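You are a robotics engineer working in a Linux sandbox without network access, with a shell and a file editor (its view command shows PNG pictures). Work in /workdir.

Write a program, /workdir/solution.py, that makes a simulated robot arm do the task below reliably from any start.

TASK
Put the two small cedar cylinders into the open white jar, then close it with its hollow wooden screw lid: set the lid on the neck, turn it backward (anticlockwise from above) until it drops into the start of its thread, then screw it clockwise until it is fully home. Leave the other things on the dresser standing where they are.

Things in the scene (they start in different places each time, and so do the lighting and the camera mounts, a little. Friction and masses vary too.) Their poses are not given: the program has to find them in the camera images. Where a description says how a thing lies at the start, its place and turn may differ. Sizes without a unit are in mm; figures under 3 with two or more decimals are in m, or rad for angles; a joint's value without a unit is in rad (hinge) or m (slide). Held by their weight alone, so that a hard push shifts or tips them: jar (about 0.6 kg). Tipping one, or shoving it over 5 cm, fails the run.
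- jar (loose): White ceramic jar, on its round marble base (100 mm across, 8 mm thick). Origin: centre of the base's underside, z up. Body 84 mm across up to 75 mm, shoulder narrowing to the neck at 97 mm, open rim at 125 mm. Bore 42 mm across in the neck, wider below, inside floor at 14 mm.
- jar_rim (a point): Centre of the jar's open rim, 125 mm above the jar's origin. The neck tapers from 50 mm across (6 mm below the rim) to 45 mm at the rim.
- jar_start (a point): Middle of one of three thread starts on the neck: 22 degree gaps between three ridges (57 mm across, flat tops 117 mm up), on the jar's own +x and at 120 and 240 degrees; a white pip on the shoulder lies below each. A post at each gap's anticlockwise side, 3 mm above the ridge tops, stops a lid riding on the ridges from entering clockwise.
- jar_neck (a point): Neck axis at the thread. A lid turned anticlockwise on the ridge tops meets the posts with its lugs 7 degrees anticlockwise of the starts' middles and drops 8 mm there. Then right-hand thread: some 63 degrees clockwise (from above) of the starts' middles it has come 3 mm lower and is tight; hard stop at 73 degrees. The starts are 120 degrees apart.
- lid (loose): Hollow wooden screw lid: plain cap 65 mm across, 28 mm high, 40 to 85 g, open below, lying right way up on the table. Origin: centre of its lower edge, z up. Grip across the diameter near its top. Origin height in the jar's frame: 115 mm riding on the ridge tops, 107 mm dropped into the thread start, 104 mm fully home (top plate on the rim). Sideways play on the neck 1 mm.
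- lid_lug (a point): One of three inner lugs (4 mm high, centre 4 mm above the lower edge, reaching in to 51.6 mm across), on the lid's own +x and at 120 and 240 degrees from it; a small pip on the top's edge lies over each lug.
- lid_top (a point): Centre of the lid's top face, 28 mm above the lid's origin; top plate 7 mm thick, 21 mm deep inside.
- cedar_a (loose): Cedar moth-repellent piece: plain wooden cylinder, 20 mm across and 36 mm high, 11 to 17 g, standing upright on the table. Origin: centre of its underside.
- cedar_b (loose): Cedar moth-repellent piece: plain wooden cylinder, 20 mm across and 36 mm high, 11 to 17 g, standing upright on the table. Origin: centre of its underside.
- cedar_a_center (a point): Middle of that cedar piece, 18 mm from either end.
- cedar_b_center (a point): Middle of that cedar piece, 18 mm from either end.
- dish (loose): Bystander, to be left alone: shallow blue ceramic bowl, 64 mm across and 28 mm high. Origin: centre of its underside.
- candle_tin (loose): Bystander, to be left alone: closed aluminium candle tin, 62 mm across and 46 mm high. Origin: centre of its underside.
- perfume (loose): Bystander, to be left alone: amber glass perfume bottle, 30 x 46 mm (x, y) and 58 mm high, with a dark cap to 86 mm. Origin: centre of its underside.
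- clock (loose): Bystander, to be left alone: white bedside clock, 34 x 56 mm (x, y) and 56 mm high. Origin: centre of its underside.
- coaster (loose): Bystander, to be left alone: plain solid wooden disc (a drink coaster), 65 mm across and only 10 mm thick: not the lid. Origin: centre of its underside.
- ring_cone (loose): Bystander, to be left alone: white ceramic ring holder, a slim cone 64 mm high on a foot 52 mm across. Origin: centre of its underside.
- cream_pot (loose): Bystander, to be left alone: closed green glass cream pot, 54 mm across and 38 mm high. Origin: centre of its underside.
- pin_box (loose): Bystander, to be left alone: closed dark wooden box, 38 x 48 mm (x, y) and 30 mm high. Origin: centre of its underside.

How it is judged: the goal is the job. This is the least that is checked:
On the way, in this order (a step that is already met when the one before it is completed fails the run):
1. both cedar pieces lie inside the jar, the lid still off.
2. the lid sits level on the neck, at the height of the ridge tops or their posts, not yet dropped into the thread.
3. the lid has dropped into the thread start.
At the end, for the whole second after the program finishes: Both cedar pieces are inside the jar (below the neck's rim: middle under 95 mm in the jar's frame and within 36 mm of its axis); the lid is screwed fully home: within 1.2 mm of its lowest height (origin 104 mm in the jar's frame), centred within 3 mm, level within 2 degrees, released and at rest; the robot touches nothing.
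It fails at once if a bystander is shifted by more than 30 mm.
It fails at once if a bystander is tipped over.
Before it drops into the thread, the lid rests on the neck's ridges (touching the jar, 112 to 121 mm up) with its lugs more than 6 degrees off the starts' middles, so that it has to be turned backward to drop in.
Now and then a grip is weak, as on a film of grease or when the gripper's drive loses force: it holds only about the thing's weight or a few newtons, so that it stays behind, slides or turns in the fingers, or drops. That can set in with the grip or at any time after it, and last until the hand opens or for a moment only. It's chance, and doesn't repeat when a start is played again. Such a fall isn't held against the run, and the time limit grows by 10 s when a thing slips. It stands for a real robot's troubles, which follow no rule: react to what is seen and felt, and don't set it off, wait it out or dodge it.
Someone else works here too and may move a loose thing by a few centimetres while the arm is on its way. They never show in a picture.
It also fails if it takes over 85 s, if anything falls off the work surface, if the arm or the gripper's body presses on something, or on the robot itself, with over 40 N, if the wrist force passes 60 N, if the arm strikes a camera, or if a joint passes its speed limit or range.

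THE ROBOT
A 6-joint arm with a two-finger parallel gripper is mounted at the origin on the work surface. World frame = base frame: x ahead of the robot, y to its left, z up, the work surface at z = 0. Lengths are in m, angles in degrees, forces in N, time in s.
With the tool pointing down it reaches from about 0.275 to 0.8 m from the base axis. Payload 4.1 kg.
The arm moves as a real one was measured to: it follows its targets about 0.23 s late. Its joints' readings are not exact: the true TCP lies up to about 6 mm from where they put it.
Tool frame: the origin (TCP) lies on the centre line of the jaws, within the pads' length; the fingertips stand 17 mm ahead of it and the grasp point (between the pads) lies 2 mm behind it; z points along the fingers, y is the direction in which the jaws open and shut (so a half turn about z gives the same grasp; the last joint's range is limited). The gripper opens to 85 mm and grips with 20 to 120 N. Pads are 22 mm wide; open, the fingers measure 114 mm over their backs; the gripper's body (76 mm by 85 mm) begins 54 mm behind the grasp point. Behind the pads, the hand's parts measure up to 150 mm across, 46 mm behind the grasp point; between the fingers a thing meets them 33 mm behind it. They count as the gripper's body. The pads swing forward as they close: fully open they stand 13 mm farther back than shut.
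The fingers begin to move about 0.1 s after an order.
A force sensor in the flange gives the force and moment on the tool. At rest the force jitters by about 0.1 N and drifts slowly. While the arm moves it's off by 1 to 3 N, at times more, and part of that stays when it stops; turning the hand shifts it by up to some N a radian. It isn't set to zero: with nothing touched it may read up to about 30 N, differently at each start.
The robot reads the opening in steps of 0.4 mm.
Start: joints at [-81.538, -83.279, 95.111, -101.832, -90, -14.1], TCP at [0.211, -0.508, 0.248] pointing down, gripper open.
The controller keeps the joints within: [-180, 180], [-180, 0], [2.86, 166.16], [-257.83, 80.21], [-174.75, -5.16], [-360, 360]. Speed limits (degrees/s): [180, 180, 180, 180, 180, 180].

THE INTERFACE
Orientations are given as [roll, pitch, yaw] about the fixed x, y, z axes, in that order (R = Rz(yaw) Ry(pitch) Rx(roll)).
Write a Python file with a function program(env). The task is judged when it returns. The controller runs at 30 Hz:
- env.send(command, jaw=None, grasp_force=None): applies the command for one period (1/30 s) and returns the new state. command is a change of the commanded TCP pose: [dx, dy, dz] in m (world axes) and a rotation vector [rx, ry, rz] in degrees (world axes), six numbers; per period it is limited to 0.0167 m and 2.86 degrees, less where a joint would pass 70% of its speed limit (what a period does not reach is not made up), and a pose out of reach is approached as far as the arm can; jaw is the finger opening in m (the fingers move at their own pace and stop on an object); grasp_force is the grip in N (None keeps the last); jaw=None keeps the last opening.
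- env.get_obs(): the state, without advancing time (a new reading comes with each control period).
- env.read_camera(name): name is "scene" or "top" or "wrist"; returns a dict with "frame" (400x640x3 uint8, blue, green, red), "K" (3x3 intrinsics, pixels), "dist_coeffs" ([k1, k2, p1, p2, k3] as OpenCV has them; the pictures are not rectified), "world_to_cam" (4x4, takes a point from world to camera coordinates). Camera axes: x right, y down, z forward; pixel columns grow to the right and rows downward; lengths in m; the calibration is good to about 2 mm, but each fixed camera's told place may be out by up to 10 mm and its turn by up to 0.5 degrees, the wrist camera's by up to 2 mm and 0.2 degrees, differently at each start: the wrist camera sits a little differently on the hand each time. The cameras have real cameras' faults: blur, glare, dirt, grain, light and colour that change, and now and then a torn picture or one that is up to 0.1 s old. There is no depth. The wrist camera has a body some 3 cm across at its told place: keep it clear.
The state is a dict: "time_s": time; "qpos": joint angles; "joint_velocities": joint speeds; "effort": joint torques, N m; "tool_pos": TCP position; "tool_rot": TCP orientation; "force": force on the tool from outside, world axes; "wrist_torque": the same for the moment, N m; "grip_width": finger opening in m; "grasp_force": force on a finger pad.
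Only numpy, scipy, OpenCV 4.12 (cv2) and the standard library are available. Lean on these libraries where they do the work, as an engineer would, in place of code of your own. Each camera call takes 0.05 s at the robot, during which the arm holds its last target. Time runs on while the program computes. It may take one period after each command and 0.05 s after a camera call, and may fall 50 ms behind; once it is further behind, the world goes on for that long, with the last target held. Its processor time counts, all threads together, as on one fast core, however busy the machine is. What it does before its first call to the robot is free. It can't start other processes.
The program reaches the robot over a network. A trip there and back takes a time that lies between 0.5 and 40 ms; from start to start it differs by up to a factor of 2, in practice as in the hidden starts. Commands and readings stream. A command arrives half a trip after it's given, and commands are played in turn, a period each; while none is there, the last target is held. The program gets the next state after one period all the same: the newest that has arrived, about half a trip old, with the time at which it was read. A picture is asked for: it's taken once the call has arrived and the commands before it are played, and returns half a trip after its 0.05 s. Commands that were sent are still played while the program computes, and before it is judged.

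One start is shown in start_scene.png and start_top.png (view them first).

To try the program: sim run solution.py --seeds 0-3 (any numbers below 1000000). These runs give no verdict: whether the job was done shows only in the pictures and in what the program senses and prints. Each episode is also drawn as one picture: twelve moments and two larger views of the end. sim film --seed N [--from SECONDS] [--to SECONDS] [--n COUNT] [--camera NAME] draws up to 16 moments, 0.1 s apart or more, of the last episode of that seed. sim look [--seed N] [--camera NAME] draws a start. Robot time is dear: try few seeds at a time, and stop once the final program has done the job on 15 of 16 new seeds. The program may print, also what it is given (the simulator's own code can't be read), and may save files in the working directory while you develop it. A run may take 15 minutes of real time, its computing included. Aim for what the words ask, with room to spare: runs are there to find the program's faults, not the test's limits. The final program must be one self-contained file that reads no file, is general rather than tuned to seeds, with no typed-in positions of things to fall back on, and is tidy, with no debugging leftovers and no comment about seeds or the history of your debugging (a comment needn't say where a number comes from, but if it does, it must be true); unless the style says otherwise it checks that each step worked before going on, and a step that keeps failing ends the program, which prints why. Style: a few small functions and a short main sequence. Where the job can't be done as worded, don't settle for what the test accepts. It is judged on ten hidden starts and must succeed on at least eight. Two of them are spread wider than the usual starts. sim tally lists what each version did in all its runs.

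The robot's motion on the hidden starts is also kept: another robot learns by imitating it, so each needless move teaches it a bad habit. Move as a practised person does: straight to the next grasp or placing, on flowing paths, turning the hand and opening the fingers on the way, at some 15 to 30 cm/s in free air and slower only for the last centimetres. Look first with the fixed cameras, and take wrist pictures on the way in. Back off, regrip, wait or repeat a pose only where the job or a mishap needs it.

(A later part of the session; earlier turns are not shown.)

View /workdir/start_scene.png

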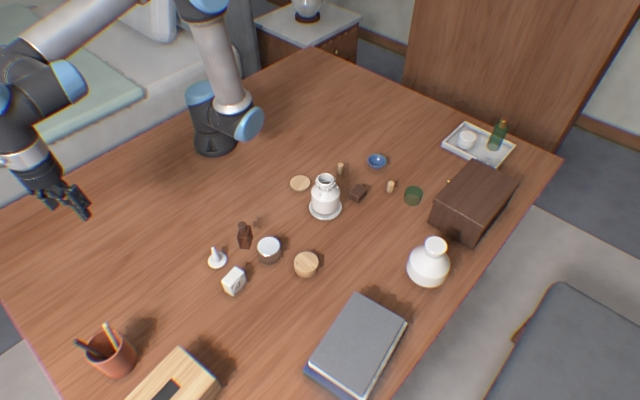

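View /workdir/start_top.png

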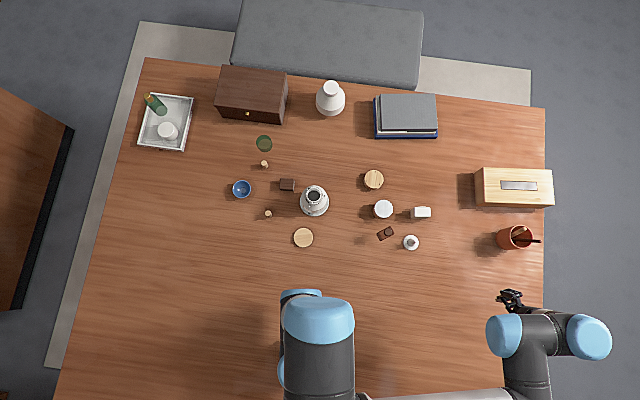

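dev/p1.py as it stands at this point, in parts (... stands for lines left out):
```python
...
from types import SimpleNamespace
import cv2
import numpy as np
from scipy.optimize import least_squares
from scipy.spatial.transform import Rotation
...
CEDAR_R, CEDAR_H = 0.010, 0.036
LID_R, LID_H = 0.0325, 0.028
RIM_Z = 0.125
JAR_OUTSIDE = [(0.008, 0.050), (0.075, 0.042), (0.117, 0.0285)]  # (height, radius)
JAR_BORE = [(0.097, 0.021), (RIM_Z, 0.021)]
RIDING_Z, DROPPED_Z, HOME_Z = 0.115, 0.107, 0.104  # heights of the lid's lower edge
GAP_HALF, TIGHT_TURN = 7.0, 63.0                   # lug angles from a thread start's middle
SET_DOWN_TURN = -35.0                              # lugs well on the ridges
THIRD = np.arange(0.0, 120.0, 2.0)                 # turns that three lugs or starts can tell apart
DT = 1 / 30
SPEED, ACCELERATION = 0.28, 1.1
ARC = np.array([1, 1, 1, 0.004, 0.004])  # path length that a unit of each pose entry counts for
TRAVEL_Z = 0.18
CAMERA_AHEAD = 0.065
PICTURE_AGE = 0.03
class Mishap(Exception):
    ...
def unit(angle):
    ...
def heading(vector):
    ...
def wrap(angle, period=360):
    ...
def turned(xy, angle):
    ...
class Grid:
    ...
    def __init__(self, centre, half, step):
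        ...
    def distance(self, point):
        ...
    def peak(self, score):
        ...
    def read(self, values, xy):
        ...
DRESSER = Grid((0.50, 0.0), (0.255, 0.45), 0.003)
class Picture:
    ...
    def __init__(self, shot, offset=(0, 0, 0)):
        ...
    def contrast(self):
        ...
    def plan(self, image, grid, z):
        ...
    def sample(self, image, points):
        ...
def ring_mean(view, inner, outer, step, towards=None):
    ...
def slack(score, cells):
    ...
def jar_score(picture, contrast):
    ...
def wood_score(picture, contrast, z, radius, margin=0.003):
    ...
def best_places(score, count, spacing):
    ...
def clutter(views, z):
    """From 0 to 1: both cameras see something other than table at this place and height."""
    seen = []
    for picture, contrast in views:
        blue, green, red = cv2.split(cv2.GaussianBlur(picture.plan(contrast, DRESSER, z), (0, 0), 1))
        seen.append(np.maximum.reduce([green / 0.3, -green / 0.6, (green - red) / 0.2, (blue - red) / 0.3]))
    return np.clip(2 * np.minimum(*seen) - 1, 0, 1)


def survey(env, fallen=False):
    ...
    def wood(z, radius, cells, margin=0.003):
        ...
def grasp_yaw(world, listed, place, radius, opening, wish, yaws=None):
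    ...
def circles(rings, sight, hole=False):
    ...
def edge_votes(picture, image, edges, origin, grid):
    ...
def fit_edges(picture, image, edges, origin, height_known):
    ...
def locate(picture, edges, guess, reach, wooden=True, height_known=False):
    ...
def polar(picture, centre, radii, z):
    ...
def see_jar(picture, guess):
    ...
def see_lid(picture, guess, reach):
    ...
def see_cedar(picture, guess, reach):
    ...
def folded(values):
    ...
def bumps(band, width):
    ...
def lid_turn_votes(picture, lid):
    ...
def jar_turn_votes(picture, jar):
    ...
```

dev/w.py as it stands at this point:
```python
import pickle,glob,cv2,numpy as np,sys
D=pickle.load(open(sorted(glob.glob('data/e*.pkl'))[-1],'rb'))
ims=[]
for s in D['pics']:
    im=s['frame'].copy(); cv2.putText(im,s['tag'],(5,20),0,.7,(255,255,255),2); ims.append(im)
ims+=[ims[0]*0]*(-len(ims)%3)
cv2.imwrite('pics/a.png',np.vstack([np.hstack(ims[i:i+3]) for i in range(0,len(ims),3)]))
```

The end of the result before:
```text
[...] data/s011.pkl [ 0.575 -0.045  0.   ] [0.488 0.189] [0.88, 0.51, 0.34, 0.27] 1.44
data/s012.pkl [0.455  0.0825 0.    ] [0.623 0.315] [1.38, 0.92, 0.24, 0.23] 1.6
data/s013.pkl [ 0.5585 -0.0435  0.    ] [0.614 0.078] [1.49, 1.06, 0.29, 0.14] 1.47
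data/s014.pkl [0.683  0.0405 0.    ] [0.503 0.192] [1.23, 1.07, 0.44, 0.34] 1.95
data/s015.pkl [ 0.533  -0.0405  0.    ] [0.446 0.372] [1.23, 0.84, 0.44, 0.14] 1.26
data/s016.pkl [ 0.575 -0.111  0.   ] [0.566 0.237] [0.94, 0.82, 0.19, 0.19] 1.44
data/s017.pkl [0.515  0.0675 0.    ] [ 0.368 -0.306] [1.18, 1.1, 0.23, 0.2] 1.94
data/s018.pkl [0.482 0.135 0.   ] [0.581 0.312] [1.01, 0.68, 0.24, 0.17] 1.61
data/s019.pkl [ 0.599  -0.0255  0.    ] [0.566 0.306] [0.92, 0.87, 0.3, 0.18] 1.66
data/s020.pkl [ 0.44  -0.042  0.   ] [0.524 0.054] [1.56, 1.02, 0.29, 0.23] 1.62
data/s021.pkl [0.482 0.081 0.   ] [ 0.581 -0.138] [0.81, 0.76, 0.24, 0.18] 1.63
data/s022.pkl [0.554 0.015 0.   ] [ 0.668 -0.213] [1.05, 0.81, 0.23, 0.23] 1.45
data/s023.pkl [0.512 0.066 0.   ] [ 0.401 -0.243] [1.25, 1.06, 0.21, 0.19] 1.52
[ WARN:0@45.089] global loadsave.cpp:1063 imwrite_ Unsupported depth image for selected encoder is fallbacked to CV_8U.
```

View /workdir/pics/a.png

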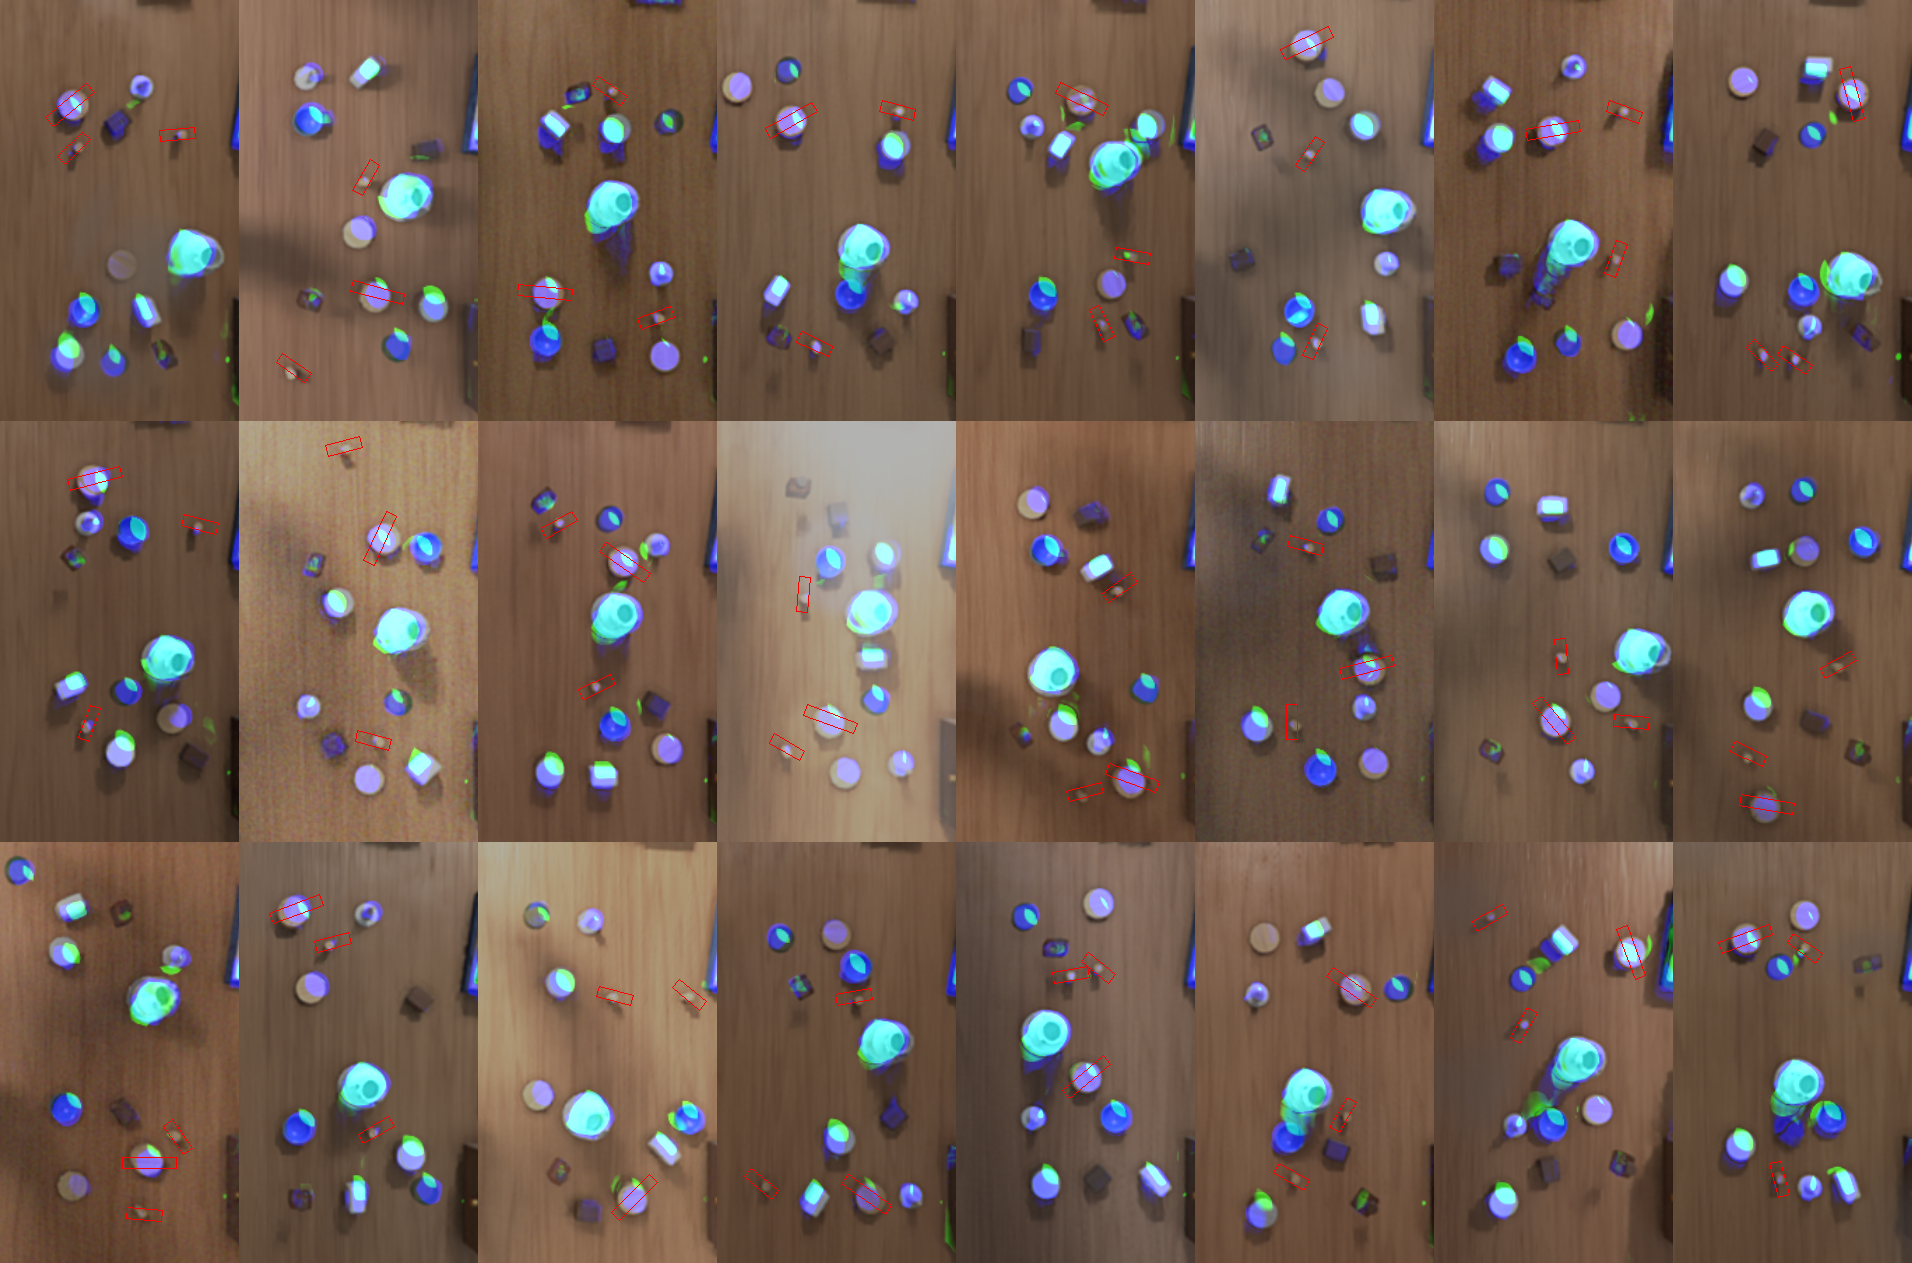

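```bash
cd /workdir; sed -i 's|green / 0.3, -green / 0.6,|green / 0.3, -red / 0.45,|' dev/p1.py
cat > dev/p2.py <<'E'

# ---------------------------------------------------------------- motion

def orientation(pose):
    return Rotation.from_euler("xyz", [180, pose[4], pose[3]], degrees=True)


def span(change):
    return max(np.linalg.norm(change[:3]), np.linalg.norm(change[3:]))


class Arm:
    """Streams smooth motion; `target` is the commanded pose and `pose` the measured one."""

    def __init__(self, env):
        self.env, self.state = env, env.get_obs()
        self.pose = np.r_[self.state["tool_pos"], self.state["tool_rot"][2], 0.0]
        self.target, self.velocity, self.motion = self.pose.copy(), np.zeros(5), np.zeros(3)
        self.force = np.array(self.state["force"])
        self.jaw, self.grip, self.held_width = None, None, 0.0

    def step(self, change=np.zeros(5)):
        turn = orientation(self.target + change) * orientation(self.target).inv()
        state = self.env.send([*change[:3], *turn.as_rotvec(degrees=True)], self.jaw, self.grip)
        self.target, self.velocity = self.target + change, change * ARC / DT
        if state["time_s"] > self.state["time_s"]:
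            self.motion = (state["tool_pos"] - self.pose[:3]) / (state["time_s"] - self.state["time_s"])
        _, tilt, yaw = state["tool_rot"]
        self.state, self.pose = state, np.r_[state["tool_pos"], self.target[3] + wrap(yaw - self.target[3]), tilt]
        self.force += (state["force"] - self.force) / 2
        if state["grip_width"] < self.held_width - 0.007:
            self.held_width = 0.0
            raise Mishap("the thing slipped out of the fingers")

    def move(self, goal, speed=SPEED, blend=0.0003, guard=None):
        """Head for a pose; return `blend` short of it, so that the next move rounds the corner."""
        free = self.force[2]
        while (distance := span(gap := (goal - self.target) * ARC)) > blend:
            wanted = gap / distance * min(speed, np.sqrt(1.3 * ACCELERATION * distance), distance / (1.5 * DT))
            radius = np.linalg.norm(self.target[:2])
            wanted[:2] += self.target[:2] / radius * 8 * max(0, min(0.33, np.linalg.norm(goal[:2])) - radius)
            push = wanted - self.velocity
            self.step((self.velocity + push * ACCELERATION * DT / max(span(push), ACCELERATION * DT)) * DT / ARC)
            self.check_clear(free, guard)

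    def settle(self, within=0.001, guard=None):
        """Let the arm catch up with its target."""
        free = self.force[2]
        for _ in range(20):
            if span((self.target - self.pose) * ARC) < within:
                return
            self.step()
            self.check_clear(free, guard)

    def check_clear(self, free, guard):
        if guard and self.force[2] - free > guard:
            self.back_off()
            raise Mishap("the hand met something on its way down")

    def back_off(self):
        self.step(np.r_[0, 0, np.clip(self.pose[2] - self.target[2], 0, 0.016), 0, 0])
        self.velocity[:] = 0

    def rise(self, blend=0.04):
        self.move(np.r_[self.target[:2], max(TRAVEL_Z, self.target[2]), self.target[3:]], blend=blend)

    def close(self, width, grip):
        """Close the fingers on a thing of this width."""
        self.jaw, self.grip = 0.0, grip
        for _ in range(30):
            self.step()
            if self.state["grasp_force"] > 0.7 * grip:
                break
        if abs(self.state["grip_width"] - width) > 0.005:
            raise Mishap("the fingers did not close on the thing")
        self.held_width = self.state["grip_width"]

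    def open(self, jaw):
        released = min(self.state["grip_width"] + 0.008, jaw - 0.002)
        self.jaw, self.held_width = jaw, 0.0
        for _ in range(20):
            self.step()
            if self.state["grip_width"] > released:
                break

    def feel_down(self, lowest, speed):
        """Sink until something bears the hand, then press on it. Returns the height, or None."""
        free = self.force[2]
        while self.pose[2] > lowest:
            self.step(np.r_[0, 0, -speed * DT, 0, 0])
            if self.force[2] - free > 3.5:
                self.step(np.r_[0, 0, self.pose[2] - PRESS - self.target[2], 0, 0])
                return self.pose[2]
        self.back_off()
        return None

    def look(self):
        return Picture(self.env.read_camera("wrist"), -PICTURE_AGE * self.motion)


# ---------------------------------------------------------------- the job

def sight(arm, see, guess, name, least=0.45):
    """Find a thing in a wrist picture, with further pictures if one is spoilt."""
    for _ in range(3):
        picture = arm.look()
        place, quality = see(picture, guess)
        trace(name, place, quality)
        if quality >= least:
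            return place, picture
        for _ in range(4):
            arm.step()
    raise Mishap(f"the wrist camera does not find the {name}")


def reach_for(arm, world, name, see, listed, radius, opening, wish, grasp_z):
    """Come down around a thing on the table, following it with the wrist camera."""
    place = np.r_[listed, world.jar[2]]
    yaw = grasp_yaw(world, listed, place, radius, opening, wish)
    arm.jaw = opening
    arm.move(np.r_[place[:2], 0.165, yaw, 0], blend=0.012)
    for z in (grasp_z + 0.06, grasp_z):
        guess = place
        place, picture = sight(arm, see, guess, name)
        place[2] = guess[2]
        if np.linalg.norm(place - guess) > 0.015:
            yaw = grasp_yaw(world, listed, place, radius, opening, yaw)
            arm.move(np.r_[place[:2], max(arm.target[2], 0.12), yaw, 0], blend=0.004)
        goal = np.r_[place[:2], place[2] + z, yaw, 0]
        if z > grasp_z:
            arm.move(goal, speed=0.2, blend=0.012, guard=12)
    arm.move(goal, speed=0.13, guard=10)
    arm.settle(0.004, guard=10)
    return place, picture


def look_at_jar(arm, world):
    world.jar, picture = sight(arm, see_jar, world.jar, "jar", least=0.3)
    return picture


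def stow_cedar(arm, world, listed, wish):
    reach_for(arm, world, "cedar piece", lambda *view: see_cedar(*view, 0.06), listed, CEDAR_R, 0.045, wish, 0.037)
    arm.close(2 * CEDAR_R, 30)
    arm.rise()
    arm.move(np.r_[world.jar[:2], TRAVEL_Z, arm.target[3:]], blend=0.002)
    arm.settle(0.02)
    picture = look_at_jar(arm, world)
    world.jar_turn += jar_turn_votes(picture, world.jar)
    arm.move(np.r_[world.jar[:2], TRAVEL_Z - 0.008, arm.target[3:]], blend=0.004)
    arm.move(np.r_[world.jar + [0, 0, RIM_Z + 0.021], arm.target[3:]], speed=0.08, guard=6)
    arm.settle(0.002, guard=6)
    arm.open(0.045)
    arm.rise(blend=0.02)


def twist(arm, angle, sink=0.0):
    arm.step(np.r_[0, 0, -sink, angle, 0])


def close_jar(arm, world, wish):
    lid, picture = reach_for(arm, world, "lid", lambda *view: see_lid(*view, 0.06), world.lid, LID_R, 0.085, wish, 0.024)
    votes = lid_turn_votes(picture, lid)
    lug = THIRD[votes.argmax()] - arm.target[3]
    arm.close(2 * LID_R - 0.001, 60)
    arm.rise()

    def set_down_yaw(near):
        return near + wrap(THIRD[world.jar_turn.argmax()] + SET_DOWN_TURN - lug - near, 120)
    yaw = set_down_yaw((arm.target[3] + wish) / 2)
    arm.move(np.r_[world.jar[:2] - CAMERA_AHEAD * unit(yaw), world.jar[2] + 0.174, yaw, 0])
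    arm.settle(0.004)
    picture = look_at_jar(arm, world)
    world.jar_turn += 3 * jar_turn_votes(picture, world.jar)
    lid, quality = see_lid(picture, arm.pose[:3] - [0, 0, 0.024], 0.012)
    hang = lid - arm.pose[:3] + PICTURE_AGE * arm.motion
    offset = turned(hang[:2], -arm.pose[3])
    trace('hang', offset, hang[2], quality, THIRD[world.jar_turn.argmax()], lug, THIRD[lid_turn_votes(picture, lid).argmax()] - arm.pose[3], yaw)
    yaw = set_down_yaw(yaw)
    above = np.r_[world.jar[:2] - turned(offset, yaw), world.jar[2] - hang[2], yaw, 0]
    arm.move(above + [0, 0, RIM_Z + 0.012, 0, 0], speed=0.15, blend=0.003)
    arm.move(above + [0, 0, RIDING_Z + 0.003, 0, 0], speed=0.03, guard=8)
    ridge = arm.feel_down(above[2] + RIDING_Z - 0.004, 0.008)
    trace('ridge', ridge - above[2])
    for _ in range(8):
        arm.step()
    pressed = arm.force[2]
    while arm.target[3] < yaw + 50 and arm.force[2] > pressed - 4:
        twist(arm, 1.0)
    trace('gap', arm.pose[3] - yaw, arm.target[3] - yaw)
    middle = arm.pose[3] + 6
    arm.move(np.r_[arm.target[:2], ridge - 0.005, middle, 0], speed=0.03)
    low = arm.feel_down(ridge - 0.012, 0.008)
    trace('low', low - ridge)
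    arm.look()
    for _ in range(75):
        twist(arm, -1.0, 0.003 / 63 if _ < 63 else 0)
    for _ in range(15):
        arm.step()
    arm.look()
    arm.open(0.085)
    arm.rise(blend=0.001)
    arm.settle()
    arm.look()


PRESS = 0.0007


def program(env):
    world, arm = survey(env), Arm(env)
    wish = heading(world.jar[:2] - world.lid)
    cedars = sorted((place for place, _ in world.cedars[:2]), key=lambda place: np.linalg.norm(place - arm.pose[:2]))
    for cedar in cedars:
        stow_cedar(arm, world, cedar, (arm.target[3] + wish) / 2)
    close_jar(arm, world, wish)
E
cat > dev/harness.py <<'E'

# ---- development harness
import pickle as _pk, time as _tm, traceback as _tb
np.set_printoptions(precision=4,suppress=True,linewidth=200)
class _Rec:
    def __init__(s,env): s.env=env; s.log=[]; s.pics=[]; s.ev=[]; s.t=0
    def get_obs(s): return s.env.get_obs()
    def send(s,c,jaw=None,grasp_force=None):
        c,jaw,grasp_force=_fault(s,c,jaw,grasp_force)
        o=s.env.send(c,jaw,grasp_force); s.log.append((np.array(c),jaw,o)); s.t=o['time_s']; return o
    def read_camera(s,n):
        p=s.env.read_camera(n); s.pics.append(dict(p,name=n,i=len(s.log),obs=s.env.get_obs())); return p
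def _fault(s,c,jaw,f): return c,jaw,f
def trace(*a):
    _R.ev.append((len(_R.log),len(_R.pics),a)); print('%5.1f'%_R.t,*[round(float(x),4) if isinstance(x,(float,np.floating)) else x for x in a])
_prog=program
def program(env):
    global _R
    _R=_Rec(env)
    try: _prog(_R)
    except Exception: print(_tb.format_exc()[-900:])
    k=int(_tm.time()*1e4)
    _pk.dump(dict(log=_R.log,pics=_R.pics,ev=_R.ev),open('data/r%d.pkl'%k,'wb')); print('REC',k)
E
cat > dev/go.sh <<'E'
#!/bin/bash
# go.sh seeds [extra]
cd /workdir; cat ${SRC:-dev/p1.py dev/p2.py} dev/harness.py $2 > dev/run.py
sim run dev/run.py --seeds $1 > data/last.log; cat data/last.log | grep -v REC
python3 - <<'P'
import re,os
t=open('data/last.log').read()
for s,k in re.findall(r'seed (\d+): .*?REC (\d+)',t,re.S): os.rename(f'data/r{k}.pkl',f'data/run{int(s):03d}.pkl')
P
E
chmod +x dev/go.sh; dev/go.sh 0-1
```

```text
seed 0: ran (28.28 s, 0.45 s of it while the program computed)
  peaks (forces smoothed over 0.04 s; joint_speed as a share of its limit): {'wrist_N': 17.9, 'joint_speed': 0.44}
  printed:
      2.2 cedar piece [ 0.4021 -0.1417  0.    ] 0.625
      2.7 cedar piece [ 0.4043 -0.1351  0.    ] 0.625
      6.0 jar [0.6501 0.0872 0.0055] 0.4096
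      8.1 cedar piece [ 0.6294 -0.1557  0.0055] 0.725
      8.6 cedar piece [ 0.6274 -0.1624  0.0055] 0.875
     11.5 jar [0.6534 0.0854 0.0056] 0.4524
     14.2 lid [ 0.4045 -0.2234  0.0088] 0.95
     14.7 lid [ 0.3976 -0.2304  0.0121] 1.0
     18.3 jar [0.6528 0.0886 0.0065] 0.675
     18.3 hang [-0.0008 -0.0009] -0.0263 0.775 64.0 -13.0002 -14.1399 42.0002
     20.3 ridge 0.1143
     21.7 gap 25.984 33.0
     22.8 low -0.0081
seed 1: ran (28.24 s, 0.38 s of it while the program computed)
  peaks (forces smoothed over 0.04 s; joint_speed as a share of its limit): {'wrist_N': 11.27, 'joint_speed': 0.43}
  printed:
      2.6 cedar piece [ 0.5196 -0.0847  0.    ] 0.6
      3.3 cedar piece [ 0.5266 -0.0761  0.    ] 0.675
      5.7 jar [ 0.6094 -0.0437  0.0062] 0.4368
      8.6 cedar piece [0.3709 0.3293 0.0062] 0.675
      9.0 cedar piece [0.3669 0.338  0.0062] 0.925
     12.7 jar [ 0.6115 -0.0377  0.0037] 0.6173
     14.8 lid [0.5507 0.1641 0.0055] 0.875
     15.5 lid [0.5479 0.1728 0.0103] 0.95
     18.5 jar [ 0.6132 -0.0395  0.0052] 0.6625
     18.5 hang [-0.0007  0.0011] -0.0237 0.6 42.0 96.0002 100.6027 -97.0002
     20.4 ridge 0.1148
     21.7 gap 21.9896 28.9999
     22.7 low -0.0079
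seed 0 drawn, picture: /workdir/pics/film_29_0.png
seed 1 drawn, picture: /workdir/pics/film_29_1.png
2 run
```

View /workdir/pics/film_29_0.png

```bash
cd /workdir; python3 -c "import matplotlib" ; cat > dev/pl.py <<'E'
import pickle,sys,cv2,numpy as np
def panel(t,ys,names,w=900,h=210):
    im=np.full((h,w,3),255,np.uint8); lo=min(np.min(y) for y in ys); hi=max(np.max(y) for y in ys)+1e-6
    X=(t-t[0])/(t[-1]-t[0])*(w-60)+55
    for v in np.linspace(lo,hi,6):
        y=int(h-10-(v-lo)/(hi-lo)*(h-25)); cv2.line(im,(55,y),(w,y),(225,)*3); cv2.putText(im,'%.3g'%v,(0,y+4),0,.4,(0,0,0))
    for s in range(int(t[0])+1,int(t[-1])+1):
        x=int((s-t[0])/(t[-1]-t[0])*(w-60)+55); cv2.line(im,(x,0),(x,h),(225,)*3); cv2.putText(im,str(s),(x,h-1),0,.4,(0,0,0))
    for k,(y,c) in enumerate(zip(ys,[(0,0,220),(0,150,0),(220,0,0),(0,0,0)])):
        cv2.polylines(im,[np.int32(np.c_[X,h-10-(y-lo)/(hi-lo)*(h-25)])],False,c,1,cv2.LINE_AA); cv2.putText(im,names[k],(70+70*k,12),0,.45,c)
    return im
if __name__=='__main__':
  cols=[]
  for s in sys.argv[1:]:
    D=pickle.load(open('data/run%03d.pkl'%int(s),'rb')); L=D['log']
    i=[e[0] for e in D['ev'] if e[2][0]=='ridge'][0]; a=i-30; b=max(k for k,l in enumerate(L) if l[2]['grip_width']<.07)+4
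    g=lambda k:np.array([l[2][k] for l in L])[a:b]
    t=g('time_s'); F=g('force'); F=F-F[:8].mean(0); T=g('wrist_torque'); T=T-T[:8].mean(0); X=g('tool_pos')*1000
    cols.append(np.vstack([panel(t,[np.minimum(X[:,2]-X[30,2],3)],['z']),panel(t,[np.unwrap(g('tool_rot')[:,2],period=360)-g('tool_rot')[0,2]],['yaw']),panel(t,F.T,'xyz'),panel(t,[T[:,2]],['Mz']),panel(t,T.T[:2],['Mx','My'])]))
  cv2.imwrite('pics/a.png',np.hstack(cols))
E
cat > dev/w.py <<'E'
import pickle,cv2,numpy as np,sys
ims=[]
for a in sys.argv[1:]:
  s,_,sel=a.partition(':')
  D=pickle.load(open('data/run%03d.pkl'%int(s),'rb'))
  for k,p in enumerate(D['pics']):
    if (sel and str(k) in sel.split(',')) or (not sel and p['name']=='wrist'):
        im=cv2.resize(p['frame'],(480,300),interpolation=cv2.INTER_AREA); cv2.putText(im,'%s:%d t=%.1f'%(s,k,p['obs']['time_s']),(5,20),0,.6,(255,255,255),2); ims.append(im)
ims+=[ims[0]*0]*(-len(ims)%4)
cv2.imwrite('pics/b.png',np.vstack([np.hstack(ims[i:i+4]) for i in range(0,len(ims),4)]))
E
python3 dev/pl.py 0 1; python3 dev/w.py 0 1
```

View /workdir/pics/a.png

View /workdir/pics/b.png

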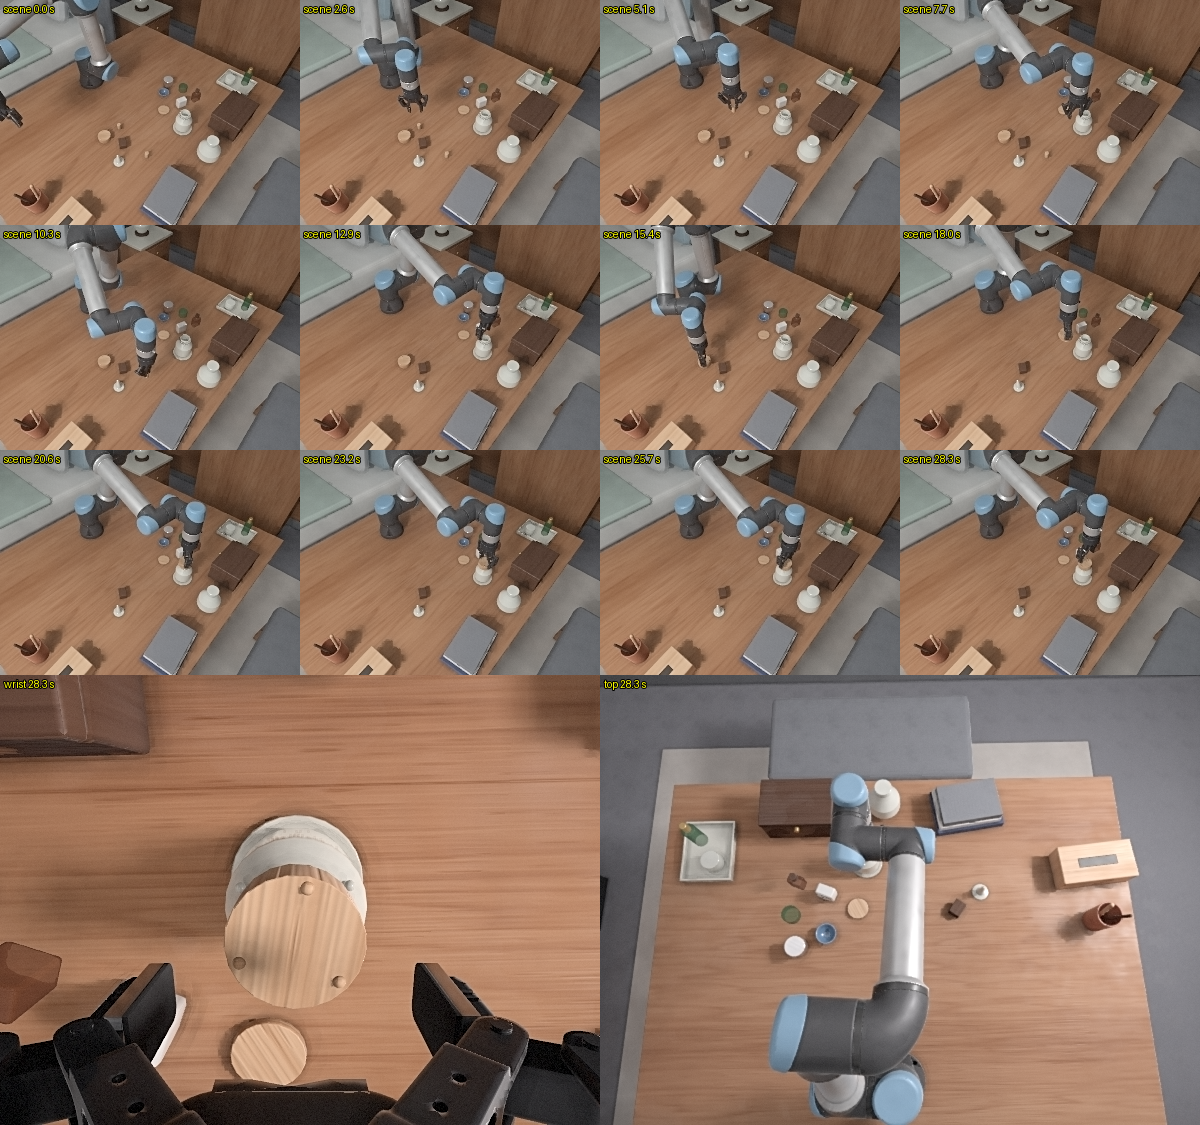

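```text
Traceback (most recent call last):
  File "<string>", line 1, in <module>
    import matplotlib
ModuleNotFoundError: No module named 'matplotlib'
```

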